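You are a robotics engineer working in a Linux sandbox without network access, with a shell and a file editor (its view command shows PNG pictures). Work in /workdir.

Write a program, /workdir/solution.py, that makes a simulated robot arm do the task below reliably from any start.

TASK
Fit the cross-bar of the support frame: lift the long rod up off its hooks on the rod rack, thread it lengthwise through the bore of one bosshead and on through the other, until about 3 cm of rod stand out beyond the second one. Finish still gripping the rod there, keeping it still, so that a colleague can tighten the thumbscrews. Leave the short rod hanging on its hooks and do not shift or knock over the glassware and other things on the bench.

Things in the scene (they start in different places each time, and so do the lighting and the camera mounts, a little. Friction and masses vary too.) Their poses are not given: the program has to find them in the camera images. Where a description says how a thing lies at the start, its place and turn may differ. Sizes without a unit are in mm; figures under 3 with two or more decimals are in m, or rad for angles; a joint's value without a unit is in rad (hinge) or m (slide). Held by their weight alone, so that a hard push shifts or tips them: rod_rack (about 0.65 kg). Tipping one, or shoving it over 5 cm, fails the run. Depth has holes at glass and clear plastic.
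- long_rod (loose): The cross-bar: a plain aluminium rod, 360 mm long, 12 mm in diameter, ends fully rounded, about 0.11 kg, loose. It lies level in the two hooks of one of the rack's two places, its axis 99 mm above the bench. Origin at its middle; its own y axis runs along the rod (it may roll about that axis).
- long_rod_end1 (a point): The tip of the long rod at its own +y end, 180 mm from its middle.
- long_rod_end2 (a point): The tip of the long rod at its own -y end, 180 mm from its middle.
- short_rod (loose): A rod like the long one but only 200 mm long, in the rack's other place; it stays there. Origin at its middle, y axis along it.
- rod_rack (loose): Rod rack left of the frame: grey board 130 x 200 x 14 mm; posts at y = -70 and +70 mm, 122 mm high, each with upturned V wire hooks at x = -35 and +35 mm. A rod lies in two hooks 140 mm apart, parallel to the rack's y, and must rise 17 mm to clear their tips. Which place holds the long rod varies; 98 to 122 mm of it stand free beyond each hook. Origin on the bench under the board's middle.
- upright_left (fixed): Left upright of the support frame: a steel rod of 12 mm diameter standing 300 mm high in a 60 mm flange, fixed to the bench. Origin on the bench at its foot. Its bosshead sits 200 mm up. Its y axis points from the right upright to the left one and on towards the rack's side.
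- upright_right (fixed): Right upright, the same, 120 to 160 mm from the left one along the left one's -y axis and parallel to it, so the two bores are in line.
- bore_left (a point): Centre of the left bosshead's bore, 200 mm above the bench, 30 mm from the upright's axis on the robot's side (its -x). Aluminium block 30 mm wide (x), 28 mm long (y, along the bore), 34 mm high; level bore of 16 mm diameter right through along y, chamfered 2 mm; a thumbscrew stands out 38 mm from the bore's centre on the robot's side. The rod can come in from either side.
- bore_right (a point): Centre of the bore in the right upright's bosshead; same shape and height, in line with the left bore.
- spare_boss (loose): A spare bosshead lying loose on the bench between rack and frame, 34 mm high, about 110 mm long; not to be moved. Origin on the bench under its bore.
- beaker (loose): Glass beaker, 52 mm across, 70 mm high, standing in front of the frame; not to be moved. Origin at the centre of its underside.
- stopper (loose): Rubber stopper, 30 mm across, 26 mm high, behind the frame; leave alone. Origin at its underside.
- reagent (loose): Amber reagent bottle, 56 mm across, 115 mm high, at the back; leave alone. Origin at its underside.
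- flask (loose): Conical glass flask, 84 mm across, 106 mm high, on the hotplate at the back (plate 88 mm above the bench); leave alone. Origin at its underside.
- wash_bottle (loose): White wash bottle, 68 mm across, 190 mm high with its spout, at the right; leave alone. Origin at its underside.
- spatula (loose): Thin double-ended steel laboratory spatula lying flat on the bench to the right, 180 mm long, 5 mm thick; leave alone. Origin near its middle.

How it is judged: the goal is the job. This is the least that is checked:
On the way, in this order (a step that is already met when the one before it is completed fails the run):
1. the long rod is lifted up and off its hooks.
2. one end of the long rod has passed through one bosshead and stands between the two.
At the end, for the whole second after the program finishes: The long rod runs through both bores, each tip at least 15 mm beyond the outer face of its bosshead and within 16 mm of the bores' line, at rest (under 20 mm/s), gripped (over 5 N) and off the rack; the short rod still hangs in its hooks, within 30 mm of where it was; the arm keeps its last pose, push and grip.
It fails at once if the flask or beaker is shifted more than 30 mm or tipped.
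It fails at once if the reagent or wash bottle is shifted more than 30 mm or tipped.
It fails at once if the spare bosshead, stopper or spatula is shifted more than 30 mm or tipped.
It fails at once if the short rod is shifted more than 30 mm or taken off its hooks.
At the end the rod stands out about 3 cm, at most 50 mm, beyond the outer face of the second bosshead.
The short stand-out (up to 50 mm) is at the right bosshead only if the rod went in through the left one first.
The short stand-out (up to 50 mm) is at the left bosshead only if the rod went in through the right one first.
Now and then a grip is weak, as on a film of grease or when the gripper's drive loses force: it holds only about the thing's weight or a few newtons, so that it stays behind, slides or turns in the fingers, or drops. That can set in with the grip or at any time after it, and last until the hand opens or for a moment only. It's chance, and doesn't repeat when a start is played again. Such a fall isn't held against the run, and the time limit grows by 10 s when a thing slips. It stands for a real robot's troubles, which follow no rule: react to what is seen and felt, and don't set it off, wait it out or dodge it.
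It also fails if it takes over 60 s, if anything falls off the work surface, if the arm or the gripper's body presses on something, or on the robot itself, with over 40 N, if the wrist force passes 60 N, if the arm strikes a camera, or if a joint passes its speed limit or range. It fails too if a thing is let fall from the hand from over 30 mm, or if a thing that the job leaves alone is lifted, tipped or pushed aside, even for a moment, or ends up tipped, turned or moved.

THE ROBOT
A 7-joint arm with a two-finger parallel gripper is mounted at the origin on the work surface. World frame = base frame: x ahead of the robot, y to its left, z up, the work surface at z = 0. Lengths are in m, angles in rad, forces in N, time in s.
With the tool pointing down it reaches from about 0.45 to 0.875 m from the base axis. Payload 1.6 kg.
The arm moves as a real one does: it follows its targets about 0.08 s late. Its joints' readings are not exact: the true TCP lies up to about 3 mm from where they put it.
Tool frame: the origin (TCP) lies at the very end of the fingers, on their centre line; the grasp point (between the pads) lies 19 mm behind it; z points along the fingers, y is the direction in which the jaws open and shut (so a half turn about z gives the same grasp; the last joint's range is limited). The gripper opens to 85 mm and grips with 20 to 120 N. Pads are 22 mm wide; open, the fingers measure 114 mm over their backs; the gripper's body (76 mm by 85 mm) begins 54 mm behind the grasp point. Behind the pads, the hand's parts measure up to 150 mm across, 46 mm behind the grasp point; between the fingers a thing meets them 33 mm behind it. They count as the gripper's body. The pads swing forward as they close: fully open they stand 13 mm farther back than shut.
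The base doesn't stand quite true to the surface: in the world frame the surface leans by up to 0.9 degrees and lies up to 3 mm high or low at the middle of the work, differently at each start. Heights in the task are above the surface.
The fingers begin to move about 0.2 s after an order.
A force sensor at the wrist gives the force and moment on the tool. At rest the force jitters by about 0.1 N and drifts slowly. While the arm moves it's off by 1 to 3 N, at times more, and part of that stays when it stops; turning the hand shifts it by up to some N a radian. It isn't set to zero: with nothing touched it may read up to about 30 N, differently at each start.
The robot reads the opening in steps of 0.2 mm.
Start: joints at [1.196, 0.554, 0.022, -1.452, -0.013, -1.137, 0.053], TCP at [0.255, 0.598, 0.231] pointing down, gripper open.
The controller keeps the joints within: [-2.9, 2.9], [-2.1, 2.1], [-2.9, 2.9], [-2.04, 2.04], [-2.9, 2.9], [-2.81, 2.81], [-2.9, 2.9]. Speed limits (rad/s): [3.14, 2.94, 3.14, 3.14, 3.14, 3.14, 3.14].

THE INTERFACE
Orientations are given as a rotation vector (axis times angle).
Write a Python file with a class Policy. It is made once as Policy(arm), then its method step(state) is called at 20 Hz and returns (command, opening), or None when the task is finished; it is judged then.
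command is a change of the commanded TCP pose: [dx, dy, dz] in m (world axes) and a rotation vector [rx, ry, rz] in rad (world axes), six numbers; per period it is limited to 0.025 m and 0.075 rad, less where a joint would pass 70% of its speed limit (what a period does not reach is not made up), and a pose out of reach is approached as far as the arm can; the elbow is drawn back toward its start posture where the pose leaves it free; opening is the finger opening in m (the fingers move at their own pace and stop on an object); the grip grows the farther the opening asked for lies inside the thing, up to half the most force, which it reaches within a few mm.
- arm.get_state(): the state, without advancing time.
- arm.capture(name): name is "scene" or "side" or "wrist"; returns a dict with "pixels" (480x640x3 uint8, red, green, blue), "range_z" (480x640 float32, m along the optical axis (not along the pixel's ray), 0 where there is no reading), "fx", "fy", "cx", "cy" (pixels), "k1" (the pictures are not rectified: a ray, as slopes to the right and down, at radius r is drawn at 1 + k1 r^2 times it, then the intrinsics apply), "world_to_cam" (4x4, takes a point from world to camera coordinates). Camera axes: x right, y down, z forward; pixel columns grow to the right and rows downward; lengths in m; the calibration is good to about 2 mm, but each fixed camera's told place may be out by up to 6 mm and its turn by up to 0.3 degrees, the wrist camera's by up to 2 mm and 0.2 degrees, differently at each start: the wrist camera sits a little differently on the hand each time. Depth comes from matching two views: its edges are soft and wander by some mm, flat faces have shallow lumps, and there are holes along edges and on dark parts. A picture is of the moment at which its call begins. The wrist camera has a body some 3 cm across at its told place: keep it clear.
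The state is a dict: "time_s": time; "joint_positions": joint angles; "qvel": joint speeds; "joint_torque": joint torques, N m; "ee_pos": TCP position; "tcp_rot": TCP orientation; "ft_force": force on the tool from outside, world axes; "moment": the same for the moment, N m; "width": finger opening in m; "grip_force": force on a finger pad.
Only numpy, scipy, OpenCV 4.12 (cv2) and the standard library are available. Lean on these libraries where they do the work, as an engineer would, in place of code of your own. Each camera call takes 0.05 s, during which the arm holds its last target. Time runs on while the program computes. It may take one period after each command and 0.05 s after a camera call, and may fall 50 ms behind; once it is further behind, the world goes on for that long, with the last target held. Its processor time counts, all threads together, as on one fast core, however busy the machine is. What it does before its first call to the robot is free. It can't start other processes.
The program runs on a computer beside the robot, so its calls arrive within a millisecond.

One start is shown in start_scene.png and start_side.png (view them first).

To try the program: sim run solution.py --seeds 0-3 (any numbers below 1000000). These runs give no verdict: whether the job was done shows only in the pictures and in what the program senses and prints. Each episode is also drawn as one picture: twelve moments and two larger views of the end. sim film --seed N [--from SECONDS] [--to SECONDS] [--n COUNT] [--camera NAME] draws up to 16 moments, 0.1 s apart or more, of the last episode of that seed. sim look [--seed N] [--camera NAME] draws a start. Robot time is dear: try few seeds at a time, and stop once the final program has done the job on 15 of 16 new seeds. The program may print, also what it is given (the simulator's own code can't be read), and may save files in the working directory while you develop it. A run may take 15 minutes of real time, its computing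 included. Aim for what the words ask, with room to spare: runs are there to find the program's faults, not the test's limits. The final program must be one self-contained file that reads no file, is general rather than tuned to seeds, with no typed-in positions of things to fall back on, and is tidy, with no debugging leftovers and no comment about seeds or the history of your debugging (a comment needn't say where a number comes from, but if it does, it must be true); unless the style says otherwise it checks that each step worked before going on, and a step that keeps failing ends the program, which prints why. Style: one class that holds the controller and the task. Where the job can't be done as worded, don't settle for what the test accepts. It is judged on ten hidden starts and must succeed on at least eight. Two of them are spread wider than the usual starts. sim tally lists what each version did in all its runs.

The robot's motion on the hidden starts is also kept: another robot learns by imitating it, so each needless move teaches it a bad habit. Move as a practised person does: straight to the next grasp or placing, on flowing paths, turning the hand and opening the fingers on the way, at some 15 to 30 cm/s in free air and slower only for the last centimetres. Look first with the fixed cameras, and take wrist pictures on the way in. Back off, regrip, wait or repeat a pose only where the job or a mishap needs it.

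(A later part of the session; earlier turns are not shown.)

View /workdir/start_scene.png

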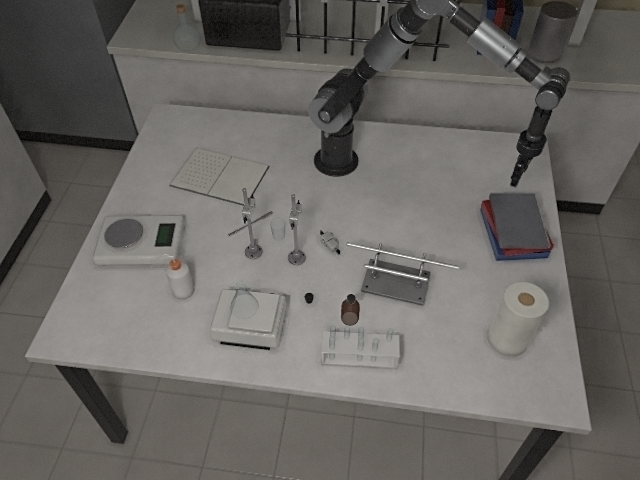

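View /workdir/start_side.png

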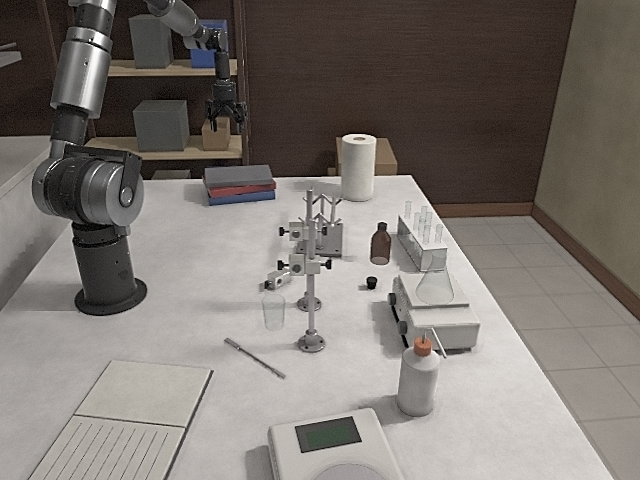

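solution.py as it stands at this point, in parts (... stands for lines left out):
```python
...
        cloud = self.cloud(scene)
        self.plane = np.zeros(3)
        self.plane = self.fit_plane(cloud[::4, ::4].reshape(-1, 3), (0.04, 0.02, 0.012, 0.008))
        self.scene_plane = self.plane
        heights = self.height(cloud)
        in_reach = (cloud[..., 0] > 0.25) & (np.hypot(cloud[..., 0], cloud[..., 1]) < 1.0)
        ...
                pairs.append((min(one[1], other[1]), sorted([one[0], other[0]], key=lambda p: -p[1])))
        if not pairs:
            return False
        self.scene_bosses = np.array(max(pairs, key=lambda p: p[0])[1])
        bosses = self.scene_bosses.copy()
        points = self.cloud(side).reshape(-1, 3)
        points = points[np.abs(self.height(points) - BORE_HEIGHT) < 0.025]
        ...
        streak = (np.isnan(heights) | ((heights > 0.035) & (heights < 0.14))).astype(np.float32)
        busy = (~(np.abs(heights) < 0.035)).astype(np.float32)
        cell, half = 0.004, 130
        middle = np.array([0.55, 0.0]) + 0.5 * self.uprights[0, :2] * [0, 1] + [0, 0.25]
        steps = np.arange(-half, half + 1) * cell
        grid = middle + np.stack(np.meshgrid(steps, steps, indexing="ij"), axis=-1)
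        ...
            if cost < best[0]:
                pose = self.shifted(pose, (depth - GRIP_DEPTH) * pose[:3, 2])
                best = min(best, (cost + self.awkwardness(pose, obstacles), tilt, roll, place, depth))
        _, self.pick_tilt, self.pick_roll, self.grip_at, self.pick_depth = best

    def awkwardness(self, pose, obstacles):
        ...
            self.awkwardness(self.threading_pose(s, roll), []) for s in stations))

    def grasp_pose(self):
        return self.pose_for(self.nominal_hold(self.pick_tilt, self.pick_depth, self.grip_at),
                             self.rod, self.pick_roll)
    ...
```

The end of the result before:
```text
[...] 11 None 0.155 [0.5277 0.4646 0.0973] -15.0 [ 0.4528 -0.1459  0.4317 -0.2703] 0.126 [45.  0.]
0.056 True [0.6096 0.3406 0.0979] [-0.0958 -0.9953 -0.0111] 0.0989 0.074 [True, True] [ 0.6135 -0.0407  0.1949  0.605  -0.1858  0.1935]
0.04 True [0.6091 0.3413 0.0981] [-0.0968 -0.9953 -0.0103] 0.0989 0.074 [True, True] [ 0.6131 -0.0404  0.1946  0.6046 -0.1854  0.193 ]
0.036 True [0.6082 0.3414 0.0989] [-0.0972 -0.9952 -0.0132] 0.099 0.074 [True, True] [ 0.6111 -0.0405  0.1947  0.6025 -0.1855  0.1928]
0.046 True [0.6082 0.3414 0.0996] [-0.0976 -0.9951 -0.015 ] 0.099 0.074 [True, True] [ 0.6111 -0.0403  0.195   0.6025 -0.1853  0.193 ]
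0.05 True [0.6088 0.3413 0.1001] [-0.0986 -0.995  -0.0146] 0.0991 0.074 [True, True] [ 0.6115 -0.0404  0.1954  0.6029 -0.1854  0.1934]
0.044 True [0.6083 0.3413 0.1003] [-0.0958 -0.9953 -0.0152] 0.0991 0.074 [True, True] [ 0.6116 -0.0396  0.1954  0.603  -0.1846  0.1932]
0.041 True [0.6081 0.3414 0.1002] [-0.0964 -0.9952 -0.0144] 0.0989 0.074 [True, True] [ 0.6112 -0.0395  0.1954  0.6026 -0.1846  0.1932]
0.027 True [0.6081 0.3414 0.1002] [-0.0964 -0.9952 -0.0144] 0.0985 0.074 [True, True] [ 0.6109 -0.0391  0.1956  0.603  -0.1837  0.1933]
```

```bash
cd /workdir; python3 - <<'E'
s=open('solution.py').read()
s=s.replace("middle = np.array([0.55, 0.0]) + 0.5 * self.uprights[0, :2] * [0, 1] + [0, 0.25]","middle = (self.uprights[0] - ROD_LENGTH * self.bore_line()[1])[:2]")
open('solution.py','w').write(s)
E
cat > tail.py <<'E'

import pickle, os, time
np.set_printoptions(precision=4,suppress=True,linewidth=200)
Base=Policy
class Rec:
    def __init__(s,arm): s.arm=arm;s.pics=[]
    def get_state(s): return s.arm.get_state()
    def capture(s,n):
        st=s.arm.get_state();c=s.arm.capture(n);s.pics.append((n,st,c));return c
class Policy(Base):
    def __init__(s,arm):
        s.log=[];s.ev=[];s.phase='';s.est=[];super().__init__(Rec(arm))
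    def snap(s): return {k:(np.copy(v) if isinstance(v,np.ndarray) else v) for k,v in s.__dict__.items() if k in('rod','hold','pick_hold','uprights','plane','give','grip_at','scene_bosses','scene_plane','roll','pick_tilt','pick_roll','pick_depth')}
    def step(s,st):
        n=len(s.arm.pics)
        try: r=super().step(st)
        except Exception:
            import traceback;traceback.print_exc();print(traceback.format_exc());r=None
        if len(s.arm.pics)>n: s.est.append((st['time_s'],s.phase,s.snap(),list(s.upright_seen)))
        s.log.append((st,s.phase,s.target,s.give.copy(),s.force_zero,s.moment_zero,s.tip_station(s.measured_pose()) if hasattr(s,'hold') else np.nan))
        if r is None:
            s.arm.capture('scene');s.arm.capture('side');s.arm.capture('wrist')
            k=len([f for f in os.listdir('d') if f.startswith('r')]);pickle.dump((s.log,s.arm.pics,s.est,s.snap()),open(f'd/r{k}.pkl','wb'))
            T=[l for l in s.log if l[1]=='thread']
            print(f'r{k}',' '.join(s.ev),'tilt/roll/at/roll',np.degrees([s.pick_tilt,s.pick_roll,getattr(s,'roll',0)]).round(),s.grip_at)
            if T: print('  maxF %.1f maxM %.2f give'%(max(np.linalg.norm(l[0]['ft_force']-l[4]) for l in T),max(np.linalg.norm(l[0]['moment']-l[5]) for l in T)),(s.give*1e3).round(1).ravel(),'standout',getattr(s,'so',None))
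            return None
        return s.inject(st,r)
    def measure_stand_out(s):
        s.so=super().measure_stand_out();return s.so
    def inject(s,st,r): return r
def wrap(n):
    def f(s,*a):
        s.phase=n;s.t0=s.state['time_s'];s.ev.append(f"{n}@{s.state['time_s']:.1f}");return (yield from getattr(Base,n)(s,*a))
    setattr(Policy,n,f)
for n in 'reach grip carry thread confirm put_back let_go search_rod'.split(): wrap(n)
E
cat > go.sh <<'E'
cat solution.py tail.py $2 > dev.py; sim run dev.py --seeds $1
E
cat > an.py <<'E'
from u import *
import sys
np.set_printoptions(precision=2,suppress=True,linewidth=220)
L,P,E,S=load(sys.argv[1])
for t,ph,e,seen in E:
    h=e.get('hold');s=''
    if h is not None:
        s=f"grip {(h[0]+e['grip_at']*h[1])*1e3} pitch {np.degrees(np.arctan2(h[1][2],h[1][0])):.2f} yaw {np.degrees(h[1][1]):.2f}"
    print(f'{t:.2f}',ph,seen,e['uprights'].ravel()*1e3,'tail',e['rod'][0]*1e3,s)
if len(sys.argv)>2:
  pv=None
  for st,ph,tg,g,f0,m0,tip in L:
    v=0 if pv is None else np.linalg.norm(st['ee_pos']-pv['ee_pos'])/(st['time_s']-pv['time_s']);pv=st
    if sys.argv[2]=='all' or ph in sys.argv[2]:print(f"{st['time_s']:.2f} {ph} v{v:.3f} tip {tip*1e3:.0f} w{st['width']*1e3:.1f} g{st['grip_force']:.0f}",(st['ee_pos']-tg[:3,3])*1e3,st['ft_force']-f0,st['moment']-m0,g.ravel()*1e3)
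ims=[c['pixels'][...,::-1] for n,s,c in P if n=='wrist'][:16]
ims+=[ims[0]*0]*(-len(ims)%4)
cv2.imwrite('a.png',cv2.resize(np.vstack([np.hstack(ims[i:i+4]) for i in range(0,len(ims),4)]),None,fx=.7,fy=.7,interpolation=cv2.INTER_AREA))
E
sh go.sh 5; python3 an.py r0 all
```

View /workdir/a.png

```text
seed 5: ran (17.32 s, 0.07 s of it while the program computed)
  peaks (forces smoothed over 0.04 s; joint_speed as a share of its limit): {'wrist_N': 14.91, 'joint_speed': 0.35}
  printed:
    7.2 s: the rod is blocked; easing back.
    8.3 s: the rod is blocked; easing back.
    9.5 s: the rod is blocked; easing back.
    10.0 s: the rod is blocked.
    Done: the rod is held through both bossheads.
    r0 reach@0.0 grip@3.5 carry@3.7 thread@5.0 let_go@10.0 search_rod@10.4 reach@11.9 grip@13.5 thread@13.6 confirm@15.6 tilt/roll/at/roll [45.  0.  0.] 0.09
      maxF 16.8 maxM 1.39 give [ 0.3  0.  -1.7 -0.3  0.1 -4.5] standout 0.03
seed 5 drawn, picture: /workdir/pics/film_14_5.png
1 run
0.00 reach [False, False] [ 606.78  -38.52  198.73  607.98 -181.77  197.25] tail [605.01 337.4  101.6 ] 
1.87 reach [False, False] [ 606.56  -38.66  203.73  607.87 -181.84  199.75] tail [605.01 337.4  101.6 ] 
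2.32 reach [False, False] [ 606.46  -38.52  194.29  607.79 -181.72  192.17] tail [609.51 341.14  98.64] 
2.97 reach [True, False] [ 611.37  -40.14  195.17  612.7  -183.34  192.92] tail [608.83 341.19 100.03] 
3.92 carry [True, False] [ 611.37  -40.14  195.17  612.7  -183.34  192.92] tail [608.83 341.19 100.03] grip [  0.52  -0.61 -18.83] pitch 45.73 yaw -0.03
4.37 carry [True, False] [ 610.87  -39.9   195.37  612.2  -183.11  193.16] tail [608.83 341.19 100.03] grip [  0.43  -0.63 -18.75] pitch 45.64 yaw 0.01
4.57 carry [True, False] [ 611.59  -40.11  195.27  612.92 -183.31  193.08] tail [608.83 341.19 100.03] grip [  0.56  -0.71 -18.86] pitch 45.68 yaw 0.05
4.67 carry [True, False] [ 611.46  -40.31  195.22  612.79 -183.51  193.09] tail [608.83 341.19 100.03] grip [  0.53  -0.62 -18.84] pitch 45.58 yaw 0.01
5.97 thread [True, False] [ 611.    -39.83  195.41  612.33 -183.03  193.26] tail [578.12 286.87 200.31] grip [  0.58  -0.67 -18.89] pitch 45.67 yaw 0.02
6.37 thread [True, False] [ 610.83  -39.24  195.46  612.16 -182.44  193.26] tail [578.68 224.32 199.94] grip [  0.57  -0.61 -18.88] pitch 45.68 yaw -0.03
7.72 thread [True, False] [ 611.13  -39.63  195.55  612.46 -182.83  193.32] tail [579.5  204.28 200.34] grip [  0.65  -1.11 -18.96] pitch 45.55 yaw 0.07
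8.87 thread [True, False] [ 610.93  -39.61  195.58  612.25 -182.81  193.39] tail [579.45 205.44 200.93] grip [  0.6   -1.15 -18.9 ] pitch 45.29 yaw 0.13
10.02 let_go [True, False] [ 610.97  -39.43  195.59  612.3  -182.63  193.42] tail [580.2  190.48 201.98] grip [  0.57  -0.65 -18.88] pitch 45.36 yaw 0.06
11.87 reach [True, False] [ 610.97  -39.43  195.59  612.3  -182.63  193.42] tail [595.29 203.6  159.22] grip [11.82 -0.64 -7.5 ] pitch 45.36 yaw 0.06
12.47 reach [True, True] [ 610.73  -39.09  195.43  603.2  -184.55  193.21] tail [594.85 203.69 159.71] grip [11.82 -0.64 -7.5 ] pitch 45.36 yaw 0.06
12.57 reach [True, True] [ 610.81  -39.53  195.53  602.58 -185.33  193.32] tail [595.11 203.72 160.01] grip [11.82 -0.64 -7.5 ] pitch 45.36 yaw 0.06
12.92 reach [True, True] [ 610.8   -39.71  195.85  602.57 -185.51  193.63] tail [595.66 203.73 160.29] grip [11.82 -0.64 -7.5 ] pitch 45.36 yaw 0.06
15.77 confirm [True, True] [ 610.8   -39.71  195.85  602.57 -185.51  193.63] tail [591.52 129.11 200.65] grip [  1.03   0.58 -19.27] pitch 45.19 yaw -0.11
0.00 reach v0.000 tip nan w85.3 g0 [-0.83  0.76  0.21] [0. 0. 0.] [0. 0. 0.] [0. 0. 0. 0. 0. 0.]
0.22 reach v0.000 tip nan w85.3 g0 [-2.48  2.28  0.64] [ 0.04 -0.4  -0.04] [ 0.01 -0.   -0.01] [0. 0. 0. 0. 0. 0.]
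0.27 reach v0.003 tip nan w85.3 g0 [-4.93  4.41  1.29] [-0.84  0.14  0.36] [ 0.02  0.03 -0.  ] [0. 0. 0. 0. 0. 0.]
0.32 reach v0.029 tip nan w85.3 g0 [-7.36  6.35  2.38] [-0.48 -0.44  1.09] [-0.    0.04  0.01] [0. 0. 0. 0. 0. 0.]
0.37 reach v0.053 tip nan w85.3 g0 [-9.6   8.34  3.53] [-0.49  0.6   1.23] [ 0.02  0.03 -0.  ] [0. 0. 0. 0. 0. 0.]
0.42 reach v0.083 tip nan w79.8 g0 [-11.43  10.23   4.36] [-0.61  1.01  0.63] [ 0.04  0.03 -0.  ] [0. 0. 0. 0. 0. 0.]
0.47 reach v0.112 tip nan w73.3 g0 [-13.13  11.89   4.82] [-1.4   0.66 -0.38] [ 0.04  0.01 -0.01] [0. 0. 0. 0. 0. 0.]
0.52 reach v0.136 tip nan w66.3 g0 [-14.85  13.47   5.11] [-0.07  0.84 -0.1 ] [ 0.04  0.03 -0.02] [0. 0. 0. 0. 0. 0.]
0.57 reach v0.160 tip nan w59.0 g0 [-16.17  14.69   5.26] [-0.02 -0.58 -0.95] [ 0.05  0.03 -0.01] [0. 0. 0. 0. 0. 0.]
0.62 reach v0.184 tip nan w51.6 g0 [-16.6   15.13   5.23] [-0.76  0.03 -0.4 ] [ 0.04  0.01 -0.  ] [0. 0. 0. 0. 0. 0.]
0.67 reach v0.204 tip nan w43.9 g0 [-16.28  14.94   5.04] [ 0.32  1.09 -0.35] [ 0.05  0.01 -0.01] [0. 0. 0. 0. 0. 0.]
0.72 reach v0.214 tip nan w36.9 g0 [-15.6   14.45   4.72] [-0.14 -1.11 -0.67] [ 0.05 -0.02  0.  ] [0. 0. 0. 0. 0. 0.]
0.77 reach v0.215 tip nan w35.9 g0 [-14.92  13.91   4.37] [ 0.5   0.26 -1.3 ] [ 0.05 -0.02 -0.03] [0. 0. 0. 0. 0. 0.]
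0.82 reach v0.211 tip nan w35.9 g0 [-14.38  13.44   4.1 ] [ 1.49  1.2  -0.95] [ 0.05 -0.02 -0.02] [0. 0. 0. 0. 0. 0.]
0.87 reach v0.208 tip nan w35.9 g0 [-13.97  13.06   3.87] [ 2.11  0.79 -2.34] [ 0.08 -0.02 -0.04] [0. 0. 0. 0. 0. 0.]
0.92 reach v0.206 tip nan w35.9 g0 [-13.64  12.76   3.74] [-0.41  1.26 -0.19] [ 0.07 -0.04 -0.04] [0. 0. 0. 0. 0. 0.]
0.97 reach v0.203 tip nan w35.9 g0 [-13.4   12.52   3.62] [-1.82  1.49  1.07] [ 0.08 -0.03 -0.06] [0. 0. 0. 0. 0. 0.]
1.02 reach v0.201 tip nan w35.9 g0 [-13.27  12.36   3.51] [-2.01  0.71  1.94] [ 0.07 -0.04 -0.08] [0. 0. 0. 0. 0. 0.]
1.07 reach v0.199 tip nan w35.9 g0 [-13.24  12.26   3.39] [-2.5   0.49  1.05] [ 0.08 -0.02 -0.09] [0. 0. 0. 0. 0. 0.]
1.12 reach v0.197 tip nan w35.9 g0 [-13.26  12.2    3.25] [-1.88 -0.42  1.95] [ 0.1  -0.01 -0.1 ] [0. 0. 0. 0. 0. 0.]
1.17 reach v0.199 tip nan w35.9 g0 [-13.18  12.1    3.14] [0.08 0.17 2.28] [ 0.09 -0.03 -0.12] [0. 0. 0. 0. 0. 0.]
1.22 reach v0.202 tip nan w35.9 g0 [-12.94  11.92   3.09] [-1.84  0.9   0.98] [ 0.1  -0.03 -0.14] [0. 0. 0. 0. 0. 0.]
1.27 reach v0.201 tip nan w35.9 g0 [-12.74  11.77   3.03] [-1.06  0.88 -0.57] [ 0.11 -0.04 -0.16] [0. 0. 0. 0. 0. 0.]
1.32 reach v0.202 tip nan w35.9 g0 [-12.52  11.6    3.01] [0.76 2.53 0.24] [ 0.1  -0.03 -0.18] [0. 0. 0. 0. 0. 0.]
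1.37 reach v0.201 tip nan w35.9 g0 [-12.34  11.46   2.96] [ 1.73 -0.84 -1.28] [ 0.11 -0.04 -0.18] [0. 0. 0. 0. 0. 0.]
1.42 reach v0.200 tip nan w35.9 g0 [-12.19  11.34   2.92] [ 1.35 -2.37 -0.99] [ 0.09 -0.04 -0.22] [0. 0. 0. 0. 0. 0.]
1.47 reach v0.200 tip nan w35.9 g0 [-12.03  11.23   2.89] [ 1.64  0.02 -0.71] [ 0.1  -0.03 -0.23] [0. 0. 0. 0. 0. 0.]
1.52 reach v0.200 tip nan w35.9 g0 [-11.89  11.11   2.85] [ 0.9  -1.73 -0.28] [ 0.09 -0.05 -0.26] [0. 0. 0. 0. 0. 0.]
1.57 reach v0.199 tip nan w35.9 g0 [-11.78  11.02   2.81] [ 1.69  0.13 -1.08] [ 0.12 -0.02 -0.27] [0. 0. 0. 0. 0. 0.]
1.62 reach v0.199 tip nan w35.9 g0 [-11.65  10.92   2.81] [ 1.73  2.64 -1.44] [ 0.12 -0.03 -0.3 ] [0. 0. 0. 0. 0. 0.]
1.67 reach v0.199 tip nan w35.9 g0 [-11.54  10.84   2.77] [ 1.9   1.06 -1.15] [ 0.11 -0.03 -0.31] [0. 0. 0. 0. 0. 0.]
1.72 reach v0.199 tip nan w35.9 g0 [-11.44  10.77   2.76] [ 0.58 -0.81  0.89] [ 0.14 -0.02 -0.34] [0. 0. 0. 0. 0. 0.]
1.77 reach v0.199 tip nan w35.9 g0 [-11.36  10.69   2.73] [-0.1  -1.55  1.65] [ 0.15 -0.02 -0.38] [0. 0. 0. 0. 0. 0.]
1.82 reach v0.198 tip nan w35.9 g0 [-12.66  11.9    3.08] [ 0.49 -1.35  0.1 ] [ 0.13 -0.02 -0.38] [0. 0. 0. 0. 0. 0.]
1.87 reach v0.199 tip nan w35.9 g0 [-13.96  13.1    3.43] [-0.22  0.24  0.06] [ 0.17 -0.   -0.42] [0. 0. 0. 0. 0. 0.]
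1.97 reach v0.178 tip nan w35.9 g0 [-9.89  8.99  1.5 ] [ 0.31 -1.35  0.43] [ 0.15 -0.02 -0.42] [0. 0. 0. 0. 0. 0.]
2.02 reach v0.123 tip nan w35.9 g0 [-13.99  12.56   2.62] [0.23 0.07 1.56] [ 0.21  0.06 -0.51] [0. 0. 0. 0. 0. 0.]
2.07 reach v0.187 tip nan w35.9 g0 [-14.92  14.24   4.01] [1.92 0.62 2.24] [ 0.2   0.03 -0.51] [0. 0. 0. 0. 0. 0.]
2.12 reach v0.232 tip nan w35.9 g0 [-13.41  13.44   4.44] [ 1.22 -0.28  0.37] [ 0.19  0.01 -0.52] [0. 0. 0. 0. 0. 0.]
2.17 reach v0.245 tip nan w35.9 g0 [-11.81  11.86   3.99] [0.83 0.05 0.68] [ 0.21 -0.01 -0.51] [0. 0. 0. 0. 0. 0.]
2.22 reach v0.232 tip nan w35.9 g0 [-10.89  10.56   3.1 ] [ 0.93  0.21 -0.64] [ 0.22 -0.   -0.53] [0. 0. 0. 0. 0. 0.]
2.27 reach v0.212 tip nan w35.9 g0 [-11.99  11.15   2.7 ] [-0.71 -1.05 -0.28] [ 0.24 -0.   -0.57] [0. 0. 0. 0. 0. 0.]
2.32 reach v0.201 tip nan w35.9 g0 [-13.72  10.66   3.39] [-1.4  -1.57 -0.98] [ 0.29  0.01 -0.59] [0. 0. 0. 0. 0. 0.]
2.42 reach v0.174 tip nan w35.9 g0 [-10.25   5.44   2.09] [-0.99 -3.19 -1.17] [ 0.29  0.04 -0.61] [0. 0. 0. 0. 0. 0.]
2.47 reach v0.112 tip nan w35.9 g0 [-14.45   9.01   3.84] [-2.27 -1.03  0.08] [ 0.32  0.11 -0.68] [0. 0. 0. 0. 0. 0.]
2.52 reach v0.180 tip nan w35.9 g0 [-15.19  11.83   5.53] [ 0.01 -0.18 -0.21] [ 0.33  0.08 -0.66] [0. 0. 0. 0. 0. 0.]
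2.57 reach v0.223 tip nan w35.9 g0 [-13.63  12.21   5.73] [ 2.85 -1.57  0.83] [ 0.35  0.05 -0.66] [0. 0. 0. 0. 0. 0.]
2.62 reach v0.240 tip nan w35.9 g0 [-10.47  10.25   4.85] [0.93 1.56 0.86] [ 0.37  0.05 -0.67] [0. 0. 0. 0. 0. 0.]
2.67 reach v0.235 tip nan w35.9 g0 [-7.12  7.88  4.13] [2.03 0.44 1.68] [ 0.4   0.01 -0.64] [0. 0. 0. 0. 0. 0.]
2.72 reach v0.208 tip nan w35.9 g0 [-4.32  5.83  3.76] [1.17 0.79 0.12] [ 0.42  0.03 -0.66] [0. 0. 0. 0. 0. 0.]
2.77 reach v0.174 tip nan w35.9 g0 [-1.84  4.59  4.46] [ 1.41 -1.47 -0.58] [ 0.45  0.04 -0.66] [0. 0. 0. 0. 0. 0.]
2.82 reach v0.146 tip nan w35.9 g0 [0.01 3.56 5.11] [ 1.78 -0.9   1.21] [ 0.5   0.02 -0.66] [0. 0. 0. 0. 0. 0.]
2.87 reach v0.127 tip nan w35.9 g0 [1.14 2.88 6.4 ] [-1.38  0.34 -1.6 ] [ 0.5   0.05 -0.7 ] [0. 0. 0. 0. 0. 0.]
2.92 reach v0.114 tip nan w35.9 g0 [ 2.47  4.91 11.36] [ 1.29 -0.65 -0.58] [ 0.49  0.04 -0.69] [0. 0. 0. 0. 0. 0.]
2.97 reach v0.110 tip nan w35.9 g0 [ 4.6   6.85 16.24] [ 1.52 -0.78  1.48] [ 0.48  0.06 -0.68] [0. 0. 0. 0. 0. 0.]
3.07 reach v0.122 tip nan w35.9 g0 [ 6.47  2.94 12.46] [-0.53 -0.44 -0.15] [ 0.51  0.09 -0.72] [0. 0. 0. 0. 0. 0.]
3.12 reach v0.120 tip nan w35.9 g0 [ 7.21  2.69 11.95] [-0.27 -0.62  0.41] [ 0.52  0.06 -0.7 ] [0. 0. 0. 0. 0. 0.]
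3.17 reach v0.150 tip nan w35.9 g0 [6.84 1.15 9.24] [ 0.64 -1.25  0.32] [ 0.53  0.06 -0.7 ] [0. 0. 0. 0. 0. 0.]
3.22 reach v0.141 tip nan w35.9 g0 [ 5.59 -0.51  5.97] [ 1.21 -0.59  0.94] [ 0.54  0.04 -0.7 ] [0. 0. 0. 0. 0. 0.]
3.27 reach v0.120 tip nan w35.9 g0 [ 4.46 -1.84  2.6 ] [-1.17  0.12  0.87] [ 0.54  0.08 -0.71] [0. 0. 0. 0. 0. 0.]
3.32 reach v0.088 tip nan w35.9 g0 [ 3.68 -2.84 -0.22] [-0.91 -0.78  0.84] [ 0.55  0.08 -0.71] [0. 0. 0. 0. 0. 0.]
3.37 reach v0.055 tip nan w35.9 g0 [ 3.24 -3.5  -2.02] [ 0.06  0.5  -0.23] [ 0.54  0.06 -0.7 ] [0. 0. 0. 0. 0. 0.]
3.42 reach v0.027 tip nan w35.9 g0 [ 3.03 -3.78 -2.83] [-0.88 -0.17 -0.88] [ 0.55  0.07 -0.71] [0. 0. 0. 0. 0. 0.]
3.47 reach v0.007 tip nan w30.1 g0 [ 2.98 -3.75 -2.86] [-0.39  0.03 -0.88] [ 0.54  0.07 -0.71] [0. 0. 0. 0. 0. 0.]
3.52 grip v0.004 tip nan w22.7 g0 [ 2.93 -3.6  -2.71] [ 0.08  0.29 -0.69] [ 0.54  0.07 -0.71] [0. 0. 0. 0. 0. 0.]
3.57 grip v0.008 tip nan w15.2 g0 [ 2.73 -3.37 -2.44] [-0.57  0.14 -0.46] [ 0.53  0.16 -0.78] [0. 0. 0. 0. 0. 0.]
3.62 grip v0.008 tip nan w10.4 g59 [ 2.74 -3.08 -2.16] [-0.54 -0.11 -1.03] [ 0.57  0.06 -0.66] [0. 0. 0. 0. 0. 0.]
3.67 carry v0.008 tip -8 w10.4 g59 [ 2.62 -2.59 -3.73] [ 0.05  0.32 -1.3 ] [ 0.59  0.05 -0.67] [0. 0. 0. 0. 0. 0.]
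3.72 carry v0.007 tip -8 w10.4 g59 [ 2.32 -2.05 -7.06] [ 0.36  0.14 -1.35] [ 0.61  0.04 -0.68] [0. 0. 0. 0. 0. 0.]
3.77 carry v0.018 tip -8 w10.4 g59 [  1.71  -1.57 -11.43] [ 0.65 -0.5  -1.97] [ 0.78 -0.01 -0.57] [0. 0. 0. 0. 0. 0.]
3.82 carry v0.047 tip -8 w10.4 g59 [  0.65  -1.29 -16.08] [ 0.06  0.11 -3.24] [ 0.9   0.03 -0.7 ] [0. 0. 0. 0. 0. 0.]
3.87 carry v0.087 tip -8 w10.4 g59 [ -0.91  -2.28 -25.38] [ 0.67 -0.18 -3.71] [ 0.88  0.04 -0.72] [0. 0. 0. 0. 0. 0.]
3.92 carry v0.135 tip -8 w10.4 g59 [ -1.82  -6.39 -29.28] [-0.14 -0.27 -4.47] [ 0.95  0.02 -0.7 ] [0. 0. 0. 0. 0. 0.]
4.02 carry v0.190 tip -9 w10.4 g59 [ -0.12 -10.16 -16.82] [ 1.7   0.32 -1.13] [ 0.8  -0.01 -0.65] [0. 0. 0. 0. 0. 0.]
4.07 carry v0.160 tip -11 w10.4 g59 [ -0.16 -13.87 -13.82] [ 0.62 -0.59 -0.07] [ 0.78  0.04 -0.7 ] [0. 0. 0. 0. 0. 0.]
4.12 carry v0.175 tip -15 w10.4 g59 [  0.01 -15.07  -9.17] [-0.94  0.64 -0.16] [ 0.72  0.03 -0.7 ] [0. 0. 0. 0. 0. 0.]
4.17 carry v0.168 tip -21 w10.4 g59 [  0.57 -13.89  -5.3 ] [-0.3  -0.3   0.35] [ 0.74  0.02 -0.68] [0. 0. 0. 0. 0. 0.]
4.22 carry v0.150 tip -27 w10.4 g59 [  1.52 -11.83  -3.93] [1.11 0.37 0.32] [ 0.81  0.01 -0.68] [0. 0. 0. 0. 0. 0.]
4.27 carry v0.130 tip -33 w10.4 g59 [ 3.44 -9.7  -4.91] [-0.05  1.29 -0.32] [ 0.81  0.01 -0.67] [0. 0. 0. 0. 0. 0.]
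4.32 carry v0.101 tip -37 w10.4 g59 [  8.71  -8.83 -11.11] [-0.26  0.47  0.51] [ 0.83 -0.   -0.67] [0. 0. 0. 0. 0. 0.]
4.37 carry v0.070 tip -40 w10.4 g59 [ 14.54  -7.19 -17.84] [ 2.3  -0.26 -1.03] [ 0.88 -0.02 -0.67] [0. 0. 0. 0. 0. 0.]
4.47 carry v0.126 tip -44 w10.4 g59 [ 11.22  -2.1  -13.33] [-0.61  2.6  -0.34] [ 0.86  0.04 -0.72] [0. 0. 0. 0. 0. 0.]
4.52 carry v0.127 tip -45 w10.4 g59 [ 12.22   0.71 -13.83] [-0.4   0.88 -1.12] [ 0.9   0.01 -0.63] [0. 0. 0. 0. 0. 0.]
4.57 carry v0.168 tip -46 w10.4 g59 [ 10.5    8.45 -12.38] [-0.28  1.15 -0.66] [ 0.85  0.08 -0.73] [0. 0. 0. 0. 0. 0.]
4.67 carry v0.149 tip -47 w10.4 g59 [ 3.21 18.21 -1.53] [-0.32  1.79  0.33] [ 0.77  0.15 -0.79] [0. 0. 0. 0. 0. 0.]
4.77 carry v0.089 tip -40 w10.4 g59 [-0.51 17.45  3.47] [-2.37  0.84  0.57] [ 0.75  0.17 -0.82] [0. 0. 0. 0. 0. 0.]
4.82 carry v0.102 tip -35 w10.4 g59 [-1.15 16.55  3.88] [-0.57  1.1  -2.49] [ 0.86  0.12 -0.71] [0. 0. 0. 0. 0. 0.]
4.87 carry v0.132 tip -29 w10.4 g59 [-2.04 13.15  3.75] [-2.18  0.6  -0.61] [ 0.82  0.15 -0.76] [0. 0. 0. 0. 0. 0.]
4.92 carry v0.119 tip -23 w10.4 g59 [-2.46  9.29  3.74] [-0.69  0.07 -1.73] [ 0.8   0.16 -0.78] [0. 0. 0. 0. 0. 0.]
4.97 carry v0.098 tip -18 w10.4 g59 [-1.94  5.97  3.6 ] [-1.3   0.26 -1.37] [ 0.81  0.14 -0.75] [0. 0. 0. 0. 0. 0.]
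5.02 thread v0.082 tip -14 w10.4 g59 [-1.11  3.73  3.4 ] [0. 0. 0.] [0. 0. 0.] [0. 0. 0. 0. 0. 0.]
5.07 thread v0.060 tip -11 w10.4 g59 [-0.46  2.6   2.89] [0.08 0.24 0.87] [ 0.01  0.01 -0.02] [0. 0. 0. 0. 0. 0.]
5.12 thread v0.044 tip -9 w10.4 g59 [-0.19  2.41  1.95] [0.6  0.21 0.87] [ 0.04  0.01 -0.02] [0. 0. 0. 0. 0. 0.]
5.17 thread v0.038 tip -8 w10.4 g59 [-0.17  2.51  1.02] [ 0.83 -0.48  1.1 ] [ 0.05  0.   -0.02] [0. 0. 0. 0. 0. 0.]
5.22 thread v0.035 tip -6 w10.4 g59 [-0.24  2.63  0.38] [ 0.36 -0.7   1.02] [ 0.06 -0.   -0.03] [0. 0. 0. 0. 0. 0.]
5.27 thread v0.035 tip -4 w10.4 g59 [-0.27  2.64  0.12] [ 0.05 -0.3   0.61] [ 0.06  0.02 -0.02] [0. 0. 0. 0. 0. 0.]
5.32 thread v0.035 tip -2 w10.4 g59 [-0.25  2.62  0.14] [ 0.3  -0.12  0.57] [ 0.04  0.01 -0.03] [0. 0. 0. 0. 0. 0.]
5.37 thread v0.036 tip -1 w10.4 g59 [-0.17  2.57  0.29] [ 0.03 -0.17  0.26] [ 0.04  0.01 -0.02] [0. 0. 0. 0. 0. 0.]
5.42 thread v0.036 tip 1 w10.4 g59 [-0.13  2.53  0.45] [ 0.66 -0.27  0.53] [0.05 0.02 0.02] [0. 0. 0. 0. 0. 0.]
5.47 thread v0.035 tip 3 w10.4 g59 [-0.02  2.53  0.55] [ 0.45  0.19 -0.13] [ 0.05 -0.01  0.04] [0. 0. 0. 0. 0. 0.]
5.52 thread v0.035 tip 5 w10.4 g59 [-0.02  2.52  0.57] [-0.07 -0.32  0.55] [0.05 0.   0.02] [0. 0. 0. 0. 0. 0.]
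5.57 thread v0.035 tip 6 w10.4 g59 [-0.07  2.5   0.55] [ 0.7  -0.82  0.42] [0.03 0.01 0.01] [0. 0. 0. 0. 0. 0.]
< truncated lines 133-218 >
...06  0.03 -1.48 -0.68  0.09 -4.39]
10.17 let_go v0.004 tip 128 w10.4 g59 [-0.16  0.57 -0.36] [ 0.19 -0.15  0.19] [-0.3  -0.03  0.03] [-0.06  0.03 -1.48 -0.68  0.09 -4.39]
10.22 let_go v0.005 tip 128 w10.4 g59 [-0.22  0.81 -0.49] [ 0.49 -0.24  0.29] [-0.32 -0.04  0.06] [-0.06  0.03 -1.48 -0.68  0.09 -4.39]
10.27 let_go v0.006 tip 128 w10.4 g59 [-0.28  1.07 -0.62] [ 0.24 -0.26 -0.08] [-0.37 -0.05  0.07] [-0.06  0.03 -1.48 -0.68  0.09 -4.39]
10.32 let_go v0.007 tip 127 w16.1 g0 [-0.37  1.36 -0.76] [-0.16  0.24  0.44] [-0.3  -0.01 -0.03] [-0.06  0.03 -1.48 -0.68  0.09 -4.39]
10.37 let_go v0.005 tip 127 w23.6 g0 [-0.36  1.61 -0.72] [-0.19  0.03  0.41] [-0.28  0.   -0.04] [-0.06  0.03 -1.48 -0.68  0.09 -4.39]
10.42 search_rod v0.007 tip 127 w31.1 g0 [-0.2   1.76 -2.23] [0.15 0.3  0.45] [-0.29  0.01 -0.03] [-0.06  0.03 -1.48 -0.68  0.09 -4.39]
10.47 search_rod v0.007 tip 127 w35.7 g0 [-0.08  1.83 -5.43] [0.11 0.55 0.04] [-0.26 -0.   -0.02] [-0.06  0.03 -1.48 -0.68  0.09 -4.39]
10.52 search_rod v0.020 tip 127 w35.9 g0 [-0.31  1.48 -9.78] [-0.67  0.49 -0.08] [-0.24  0.01 -0.02] [-0.06  0.03 -1.48 -0.68  0.09 -4.39]
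10.57 search_rod v0.048 tip 128 w35.9 g0 [ -0.81   0.84 -14.51] [-0.6   0.07 -0.12] [-0.24  0.   -0.03] [-0.06  0.03 -1.48 -0.68  0.09 -4.39]
10.62 search_rod v0.088 tip 128 w35.9 g0 [ -0.98   0.14 -18.86] [ 0.2   0.68 -1.3 ] [-0.26  0.01 -0.03] [-0.06  0.03 -1.48 -0.68  0.09 -4.39]
10.67 search_rod v0.132 tip 128 w35.9 g0 [ -0.84  -1.5  -22.14] [-0.05  1.26 -0.82] [-0.24  0.   -0.03] [-0.06  0.03 -1.48 -0.68  0.09 -4.39]
10.72 search_rod v0.174 tip 127 w35.9 g0 [ -0.59  -4.31 -22.91] [ 0.47  0.66 -0.92] [-0.28  0.01 -0.03] [-0.06  0.03 -1.48 -0.68  0.09 -4.39]
10.77 search_rod v0.211 tip 126 w35.9 g0 [ -0.3   -8.29 -21.41] [ 1.89  1.13 -1.2 ] [-0.28  0.02 -0.04] [-0.06  0.03 -1.48 -0.68  0.09 -4.39]
10.82 search_rod v0.231 tip 125 w35.9 g0 [  0.33 -13.39 -18.48] [ 0.45  0.55 -0.31] [-0.31 -0.   -0.02] [-0.06  0.03 -1.48 -0.68  0.09 -4.39]
10.87 search_rod v0.228 tip 121 w35.9 g0 [  0.85 -19.38 -16.  ] [-0.18 -1.29 -0.09] [-0.36  0.   -0.03] [-0.06  0.03 -1.48 -0.68  0.09 -4.39]
10.92 search_rod v0.224 tip 116 w35.9 g0 [  0.94 -23.7  -14.51] [-0.96 -0.83  1.96] [-0.36 -0.   -0.03] [-0.06  0.03 -1.48 -0.68  0.09 -4.39]
10.97 search_rod v0.242 tip 107 w35.9 g0 [  0.9  -25.45 -13.74] [-0.06  0.21  2.24] [-0.37 -0.   -0.04] [-0.06  0.03 -1.48 -0.68  0.09 -4.39]
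11.02 search_rod v0.263 tip 97 w35.9 g0 [  0.9  -25.17 -13.48] [-0.27 -0.12  2.63] [-0.36  0.01 -0.04] [-0.06  0.03 -1.48 -0.68  0.09 -4.39]
11.07 search_rod v0.273 tip 86 w35.9 g0 [  0.92 -23.98 -13.43] [1.92 1.55 1.63] [-0.34 -0.   -0.04] [-0.06  0.03 -1.48 -0.68  0.09 -4.39]
11.12 search_rod v0.272 tip 75 w35.9 g0 [  0.85 -21.84 -12.6 ] [ 1.69 -0.13  1.09] [-0.34  0.01 -0.05] [-0.06  0.03 -1.48 -0.68  0.09 -4.39]
11.17 search_rod v0.268 tip 64 w35.9 g0 [  0.78 -19.   -10.98] [ 0.48  0.48 -0.37] [-0.35  0.01 -0.04] [-0.06  0.03 -1.48 -0.68  0.09 -4.39]
11.22 search_rod v0.254 tip 54 w35.9 g0 [  0.81 -15.89  -8.95] [ 0.2  -0.6  -0.71] [-0.37 -0.   -0.06] [-0.06  0.03 -1.48 -0.68  0.09 -4.39]
11.27 search_rod v0.229 tip 44 w35.9 g0 [  0.8  -12.88  -6.88] [-0.53  2.47 -0.53] [-0.38 -0.   -0.05] [-0.06  0.03 -1.48 -0.68  0.09 -4.39]
11.32 search_rod v0.199 tip 36 w35.9 g0 [  0.75 -10.14  -4.96] [-0.49  1.21  0.14] [-0.39 -0.   -0.07] [-0.06  0.03 -1.48 -0.68  0.09 -4.39]
11.37 search_rod v0.171 tip 29 w35.9 g0 [ 0.69 -7.62 -3.15] [-0.77  0.26  0.09] [-0.39  0.01 -0.05] [-0.06  0.03 -1.48 -0.68  0.09 -4.39]
11.42 search_rod v0.143 tip 23 w35.9 g0 [ 0.63 -5.28 -1.52] [-0.57  0.02  1.06] [-0.41 -0.01 -0.05] [-0.06  0.03 -1.48 -0.68  0.09 -4.39]
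11.47 search_rod v0.117 tip 18 w35.9 g0 [ 0.5  -3.03 -0.14] [-0.93 -0.05  1.16] [-0.42  0.   -0.05] [-0.06  0.03 -1.48 -0.68  0.09 -4.39]
11.52 search_rod v0.094 tip 14 w35.9 g0 [ 0.28 -0.82  1.1 ] [0.02 0.25 0.4 ] [-0.43 -0.   -0.05] [-0.06  0.03 -1.48 -0.68  0.09 -4.39]
11.57 search_rod v0.071 tip 11 w35.9 g0 [0.07 1.13 2.2 ] [ 0.32 -0.15  0.2 ] [-0.42  0.   -0.05] [-0.06  0.03 -1.48 -0.68  0.09 -4.39]
11.62 search_rod v0.050 tip 9 w35.9 g0 [-0.12  2.66  3.01] [0.33 0.34 1.02] [-0.42 -0.01 -0.05] [-0.06  0.03 -1.48 -0.68  0.09 -4.39]
11.67 search_rod v0.030 tip 8 w35.9 g0 [-0.28  3.58  3.39] [0.05 0.04 0.82] [-0.43 -0.01 -0.05] [-0.06  0.03 -1.48 -0.68  0.09 -4.39]
11.72 search_rod v0.013 tip 7 w35.9 g0 [-0.41  3.98  3.35] [-0.42 -0.62  0.53] [-0.43 -0.01 -0.06] [-0.06  0.03 -1.48 -0.68  0.09 -4.39]
11.77 search_rod v0.007 tip 7 w35.9 g0 [-0.52  4.25  3.12] [-0.56 -0.51  0.05] [-0.44  0.01 -0.07] [-0.06  0.03 -1.48 -0.68  0.09 -4.39]
11.82 search_rod v0.008 tip 6 w35.9 g0 [-0.57  4.5   2.81] [-0.6  -0.79  0.16] [-0.43  0.02 -0.07] [-0.06  0.03 -1.48 -0.68  0.09 -4.39]
11.87 reach v0.006 tip 6 w35.9 g0 [-0.72  5.64  3.84] [-0.25 -0.75  0.24] [-0.43  0.   -0.05] [-0.06  0.03 -1.48 -0.68  0.09 -4.39]
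11.97 reach v0.005 tip 6 w35.9 g0 [-1.17  7.64  5.96] [-0.46 -0.42  0.63] [-0.44  0.01 -0.06] [-0.06  0.03 -1.48 -0.68  0.09 -4.39]
12.02 reach v0.021 tip 7 w35.9 g0 [-1.54 10.22  8.85] [-0.21 -0.46  1.01] [-0.44 -0.01 -0.06] [-0.06  0.03 -1.48 -0.68  0.09 -4.39]
12.07 reach v0.050 tip 8 w35.9 g0 [-1.75 12.81 11.89] [-0.3   0.76  0.51] [-0.42 -0.01 -0.06] [-0.06  0.03 -1.48 -0.68  0.09 -4.39]
12.12 reach v0.091 tip 11 w35.9 g0 [-1.93 14.84 14.82] [1.33 0.6  1.62] [-0.42 -0.01 -0.07] [-0.06  0.03 -1.48 -0.68  0.09 -4.39]
12.17 reach v0.134 tip 16 w35.9 g0 [-2.05 16.27 17.57] [-0.11  0.01  1.57] [-0.41  0.01 -0.07] [-0.06  0.03 -1.48 -0.68  0.09 -4.39]
12.22 reach v0.173 tip 23 w35.9 g0 [-2.13 17.43 20.14] [ 0.98 -0.51  2.84] [-0.38 -0.01 -0.02] [-0.06  0.03 -1.48 -0.68  0.09 -4.39]
12.27 reach v0.206 tip 30 w35.9 g0 [-2.21 18.62 22.57] [1.62 1.78 1.59] [-0.39 -0.02 -0.05] [-0.06  0.03 -1.48 -0.68  0.09 -4.39]
12.32 reach v0.238 tip 38 w35.9 g0 [-2.27 19.53 24.36] [-1.71  1.45  1.3 ] [-0.36  0.   -0.03] [-0.06  0.03 -1.48 -0.68  0.09 -4.39]
12.37 reach v0.266 tip 46 w35.9 g0 [-2.32 19.74 24.92] [ 1.25 -1.27  0.78] [-0.32 -0.01 -0.02] [-0.06  0.03 -1.48 -0.68  0.09 -4.39]
12.42 reach v0.289 tip 55 w35.9 g0 [-2.85 23.1  29.26] [ 1.15 -0.25  1.52] [-0.31 -0.02 -0.01] [-0.06  0.03 -1.48 -0.68  0.09 -4.39]
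12.47 reach v0.303 tip 66 w35.9 g0 [-3.02 27.01 34.17] [ 1.28  1.03 -0.13] [-0.27  0.   -0.01] [-0.06  0.03 -1.48 -0.68  0.09 -4.39]
12.57 reach v0.295 tip 82 w35.9 g0 [-2.77 18.09 20.29] [-0.53 -0.23 -2.01] [-0.18  0.02 -0.03] [-0.06  0.03 -1.48 -0.68  0.09 -4.39]
12.67 reach v0.213 tip 93 w35.9 g0 [-1.65 10.72  9.2 ] [-0.48 -1.94 -1.89] [-0.12 -0.01 -0.  ] [-0.06  0.03 -1.48 -0.68  0.09 -4.39]
12.72 reach v0.158 tip 97 w35.9 g0 [-1.05 10.11  8.35] [ 0.46  1.24 -0.34] [-0.13 -0.03  0.03] [-0.06  0.03 -1.48 -0.68  0.09 -4.39]
12.77 reach v0.164 tip 102 w35.9 g0 [-0.31  8.81  7.72] [ 0.46  0.39 -0.03] [-0.14 -0.04  0.04] [-0.06  0.03 -1.48 -0.68  0.09 -4.39]
12.82 reach v0.152 tip 107 w35.9 g0 [-0.04  7.76  7.72] [-0.05  0.41 -0.87] [-0.12 -0.02  0.03] [-0.06  0.03 -1.48 -0.68  0.09 -4.39]
12.87 reach v0.137 tip 111 w35.9 g0 [ 0.33  9.32 11.06] [-0.03  0.23 -0.58] [-0.12 -0.03  0.04] [-0.06  0.03 -1.48 -0.68  0.09 -4.39]
12.92 reach v0.134 tip 115 w35.9 g0 [ 0.81 11.15 14.28] [-0.6  -0.25 -0.79] [-0.13 -0.01  0.03] [-0.06  0.03 -1.48 -0.68  0.09 -4.39]
13.02 reach v0.138 tip 124 w35.9 g0 [0.5  5.95 8.71] [-1.71 -0.82  0.15] [-0.13 -0.    0.  ] [-0.06  0.03 -1.48 -0.68  0.09 -4.39]
13.07 reach v0.118 tip 128 w35.9 g0 [1.1 5.5 7.8] [ 0.05 -0.29 -0.28] [-0.12 -0.04  0.05] [-0.06  0.03 -1.48 -0.68  0.09 -4.39]
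13.12 reach v0.140 tip 132 w35.9 g0 [1.14 3.63 5.23] [-0.04  0.98 -1.95] [-0.1  -0.02  0.03] [-0.06  0.03 -1.48 -0.68  0.09 -4.39]
13.17 reach v0.124 tip 136 w35.9 g0 [0.67 1.32 2.65] [-1.12  0.75 -2.33] [-0.1  -0.02  0.03] [-0.06  0.03 -1.48 -0.68  0.09 -4.39]
13.22 reach v0.095 tip 139 w35.9 g0 [ 0.38 -0.6   0.36] [-0.93 -0.54 -1.64] [-0.1  -0.02  0.03] [-0.06  0.03 -1.48 -0.68  0.09 -4.39]
13.27 reach v0.065 tip 141 w35.9 g0 [ 0.29 -1.95 -1.44] [-0.98  0.03 -1.34] [-0.1  -0.01  0.03] [-0.06  0.03 -1.48 -0.68  0.09 -4.39]
13.32 reach v0.039 tip 142 w35.9 g0 [ 0.28 -2.62 -2.55] [ 0.04 -0.03 -0.68] [-0.11 -0.03  0.04] [-0.06  0.03 -1.48 -0.68  0.09 -4.39]
13.37 reach v0.017 tip 143 w30.1 g0 [ 0.36 -2.77 -2.89] [ 0.02 -0.15 -0.21] [-0.11 -0.02  0.04] [-0.06  0.03 -1.48 -0.68  0.09 -4.39]
13.42 reach v0.006 tip 143 w22.7 g0 [ 0.43 -2.84 -3.15] [-0.13 -0.43  0.06] [-0.1  -0.03  0.03] [-0.06  0.03 -1.48 -0.68  0.09 -4.39]
13.47 grip v0.003 tip 143 w15.2 g0 [ 0.46 -2.86 -3.31] [-0.02 -0.44  0.13] [-0.12 -0.01  0.04] [-0.06  0.03 -1.48 -0.68  0.09 -4.39]
13.52 grip v0.001 tip 143 w10.4 g58 [ 0.41 -2.87 -3.32] [-1.16 -0.87  0.51] [-0.24  0.06 -0.15] [-0.06  0.03 -1.48 -0.68  0.09 -4.39]
13.57 thread v0.000 tip 127 w10.4 g58 [ 0.38 -3.14 -4.21] [0. 0. 0.] [0. 0. 0.] [-0.06  0.03 -1.48 -0.68  0.09 -4.39]
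13.62 thread v0.004 tip 127 w10.4 g58 [ 0.36 -3.57 -5.59] [-0.26  0.52 -1.2 ] [ 0.12  0.02 -0.07] [-0.06  0.03 -1.48 -0.68  0.09 -4.39]
13.67 thread v0.015 tip 127 w10.4 g58 [ 0.23 -3.82 -6.42] [-0.36 -0.09 -1.64] [ 0.22  0.01 -0.07] [-0.06  0.03 -1.48 -0.68  0.09 -4.39]
13.72 thread v0.024 tip 127 w10.4 g58 [-0.   -3.43 -7.14] [ 0.52  0.24 -2.16] [ 0.18 -0.02  0.02] [-0.06  0.03 -1.48 -0.68  0.09 -4.39]
13.77 thread v0.042 tip 127 w10.4 g58 [-0.05 -2.79 -6.87] [ 0.43  0.33 -1.38] [ 0.2  -0.03  0.06] [-0.06  0.03 -1.48 -0.68  0.09 -4.39]
13.82 thread v0.056 tip 126 w10.4 g58 [ 0.08 -2.24 -5.77] [ 0.42  0.33 -1.93] [ 0.34 -0.05  0.08] [-0.02  0.03 -1.63 -0.65  0.1  -4.54]
13.87 thread v0.057 tip 126 w10.4 g59 [ 0.3  -1.85 -4.5 ] [ 0.08  0.17 -1.16] [ 0.34 -0.06  0.1 ] [ 0.02  0.03 -1.79 -0.6   0.1  -4.7 ]
13.92 thread v0.051 tip 126 w10.4 g58 [ 0.37 -1.72 -3.49] [ 0.91  0.67 -1.26] [ 0.31 -0.06  0.1 ] [ 0.07  0.03 -1.91 -0.56  0.1  -4.83]
13.97 thread v0.040 tip 126 w10.4 g58 [ 0.33 -1.68 -2.99] [ 1.17  0.57 -1.12] [ 0.3  -0.07  0.08] [ 0.09  0.04 -2.   -0.53  0.1  -4.92]
14.02 thread v0.032 tip 126 w10.4 g58 [ 0.19 -1.66 -2.92] [ 1.08  0.83 -1.53] [ 0.3  -0.07  0.11] [ 0.13  0.04 -2.12 -0.49  0.11 -5.03]
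14.07 thread v0.028 tip 126 w10.4 g58 [ 0.04 -1.64 -3.06] [ 0.24  0.38 -2.5 ] [ 0.28 -0.07  0.1 ] [ 0.16  0.04 -2.2  -0.46  0.11 -5.11]
14.12 thread v0.026 tip 126 w10.4 g58 [-0.09 -1.57 -3.29] [-0.22  1.35 -0.94] [ 0.28 -0.08  0.1 ] [ 0.19  0.04 -2.27 -0.44  0.11 -5.18]
14.17 thread v0.028 tip 126 w10.4 g58 [-0.16 -1.57 -3.47] [-0.34  0.84 -0.84] [ 0.15 -0.06  0.08] [ 0.19  0.04 -2.27 -0.44  0.11 -5.18]
14.22 thread v0.030 tip 126 w10.4 g58 [-0.06  0.6  -3.26] [ 0.16  1.14 -0.93] [ 0.04 -0.07  0.1 ] [ 0.19  0.04 -2.27 -0.44  0.11 -5.18]
14.27 thread v0.032 tip 125 w10.4 g58 [ 0.27  5.09 -1.59] [ 0.74  0.77 -1.35] [-0.03 -0.05  0.08] [ 0.19  0.04 -2.27 -0.44  0.11 -5.18]
14.32 thread v0.030 tip 126 w10.4 g58 [ 0.59  7.37 -0.06] [1.31 1.45 0.25] [-0.09 -0.03  0.06] [ 0.19  0.04 -2.27 -0.44  0.11 -5.18]
14.37 thread v0.055 tip 129 w10.4 g58 [0.71 6.85 1.19] [ 0.98  0.18 -0.18] [-0.13 -0.03  0.03] [ 0.19  0.04 -2.27 -0.44  0.11 -5.18]
14.42 thread v0.061 tip 132 w10.4 g58 [0.22 5.61 1.23] [2.   0.52 0.35] [-0.2  -0.05  0.09] [ 0.19  0.04 -2.27 -0.44  0.11 -5.18]
14.47 thread v0.059 tip 135 w10.4 g58 [-0.32  4.53  0.62] [ 0.93  0.57 -0.11] [-0.27 -0.05  0.07] [ 0.2   0.04 -2.22 -0.43  0.1  -5.14]
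14.52 thread v0.050 tip 137 w10.4 g58 [-0.42  3.82  0.1 ] [0.46 1.24 0.49] [-0.3  -0.04  0.09] [ 0.23  0.03 -2.12 -0.4   0.1  -5.04]
14.57 thread v0.040 tip 139 w10.4 g58 [-0.34  3.57 -0.23] [1.11 0.67 0.47] [-0.28 -0.03  0.08] [ 0.25  0.03 -2.05 -0.37  0.1  -4.96]
14.62 thread v0.037 tip 141 w10.4 g58 [-0.23  3.5  -0.58] [1.06 0.93 0.74] [-0.3  -0.05  0.08] [ 0.28  0.02 -1.94 -0.35  0.09 -4.86]
14.67 thread v0.037 tip 143 w10.4 g58 [-0.17  3.44 -0.96] [0.72 1.09 0.59] [-0.32 -0.04  0.08] [ 0.31  0.02 -1.81 -0.31  0.08 -4.73]
14.72 thread v0.037 tip 144 w10.4 g58 [-0.1   3.35 -1.07] [1.27 1.47 0.63] [-0.32 -0.03  0.08] [ 0.32  0.02 -1.78 -0.3   0.08 -4.67]
14.77 thread v0.037 tip 146 w10.4 g58 [-0.03  3.24 -0.92] [0.79 1.29 0.38] [-0.28 -0.04  0.08] [ 0.32  0.01 -1.77 -0.29  0.08 -4.64]
14.82 thread v0.036 tip 148 w10.4 g58 [ 0.06  3.18 -0.69] [ 0.49  0.89 -0.51] [-0.06 -0.05  0.05] [ 0.32  0.01 -1.77 -0.29  0.08 -4.64]
14.87 thread v0.034 tip 150 w10.4 g58 [ 0.18  3.25 -0.5 ] [ 0.92  1.1  -0.15] [-0.18 -0.07  0.11] [ 0.32  0.01 -1.77 -0.29  0.08 -4.64]
14.92 thread v0.039 tip 152 w10.4 g58 [ 0.2   3.08 -0.19] [ 1.33  0.86 -0.57] [-0.25 -0.05  0.09] [ 0.32  0.01 -1.77 -0.29  0.08 -4.63]
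14.97 thread v0.039 tip 154 w10.4 g58 [0.29 4.62 0.09] [ 1.01  1.   -0.3 ] [-0.23 -0.05  0.08] [ 0.32  0.01 -1.77 -0.29  0.08 -4.63]
15.02 thread v0.039 tip 155 w10.4 g58 [0.54 7.92 0.35] [1.17 2.03 0.27] [-0.2  -0.03  0.08] [ 0.32  0.01 -1.77 -0.29  0.08 -4.63]
15.07 thread v0.051 tip 158 w10.4 g58 [ 0.94 12.37  0.41] [ 0.69  2.47 -0.3 ] [-0.22 -0.05  0.08] [ 0.32  0.01 -1.77 -0.29  0.08 -4.63]
15.12 thread v0.083 tip 162 w10.4 g58 [ 1.21 15.72  0.33] [ 0.55  2.29 -0.5 ] [-0.24 -0.03  0.07] [ 0.32  0.01 -1.77 -0.29  0.08 -4.63]
15.17 thread v0.124 tip 168 w10.4 g58 [ 1.19 16.51  0.25] [ 0.01  1.7  -0.26] [-0.25 -0.05  0.08] [ 0.32  0.01 -1.77 -0.28  0.08 -4.62]
15.22 thread v0.158 tip 176 w10.4 g58 [ 0.93 14.27  0.35] [-1.37  0.74 -0.26] [-0.26 -0.04  0.09] [ 0.33  0.01 -1.76 -0.28  0.08 -4.6 ]
15.27 thread v0.167 tip 185 w10.4 g58 [ 0.55 10.46  0.64] [-0.86  0.25 -1.06] [-0.23 -0.05  0.1 ] [ 0.33  0.01 -1.76 -0.28  0.08 -4.6 ]
15.32 thread v0.150 tip 192 w10.4 g58 [0.24 6.39 0.98] [ 1.03 -0.91 -2.02] [-0.21 -0.07  0.13] [ 0.33  0.01 -1.76 -0.28  0.08 -4.6 ]
15.37 thread v0.116 tip 198 w10.4 g59 [0.11 2.94 1.16] [ 1.25  0.16 -0.68] [-0.2  -0.07  0.13] [ 0.33  0.01 -1.76 -0.28  0.08 -4.6 ]
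15.42 thread v0.082 tip 202 w10.4 g59 [0.03 0.32 1.09] [ 0.91 -0.11 -0.9 ] [-0.19 -0.06  0.12] [ 0.33  0.01 -1.76 -0.28  0.08 -4.6 ]
15.47 thread v0.052 tip 205 w10.4 g58 [-0.03 -1.41  0.87] [-0.    0.67 -0.63] [-0.22 -0.05  0.08] [ 0.33  0.01 -1.76 -0.28  0.08 -4.6 ]
15.52 thread v0.028 tip 206 w10.4 g58 [-0.05 -2.28  0.58] [ 0.15  0.41 -1.12] [-0.27 -0.03  0.08] [ 0.33  0.01 -1.75 -0.27  0.08 -4.57]
15.57 thread v0.012 tip 206 w10.4 g58 [-0.02 -2.39  0.28] [ 0.62  0.74 -0.55] [-0.27 -0.05  0.08] [ 0.33  0.01 -1.74 -0.26  0.07 -4.54]
15.62 confirm v0.003 tip 207 w10.4 g58 [ 0.   -2.48  0.15] [ 0.56  1.24 -0.63] [-0.25 -0.03  0.04] [ 0.33  0.01 -1.74 -0.26  0.07 -4.54]
15.67 confirm v0.002 tip 207 w10.4 g58 [ 0.01 -2.58  0.12] [ 0.71  0.47 -0.22] [-0.29 -0.03  0.03] [ 0.33  0.01 -1.74 -0.26  0.07 -4.54]
15.72 confirm v0.001 tip 207 w10.4 g58 [ 0.03 -2.61  0.16] [ 0.59  0.8  -0.09] [-0.28 -0.02  0.02] [ 0.33  0.01 -1.74 -0.26  0.07 -4.54]
15.77 confirm v0.000 tip 207 w10.4 g58 [ 0.04 -2.6   0.15] [ 0.49  0.65 -0.04] [-0.28 -0.03  0.02] [ 0.33  0.01 -1.74 -0.26  0.07 -4.54]
15.87 confirm v0.000 tip 207 w10.4 g58 [ 0.04 -2.6   0.14] [ 0.62  0.56 -0.15] [-0.29 -0.02  0.03] [ 0.33  0.01 -1.74 -0.26  0.07 -4.54]
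```

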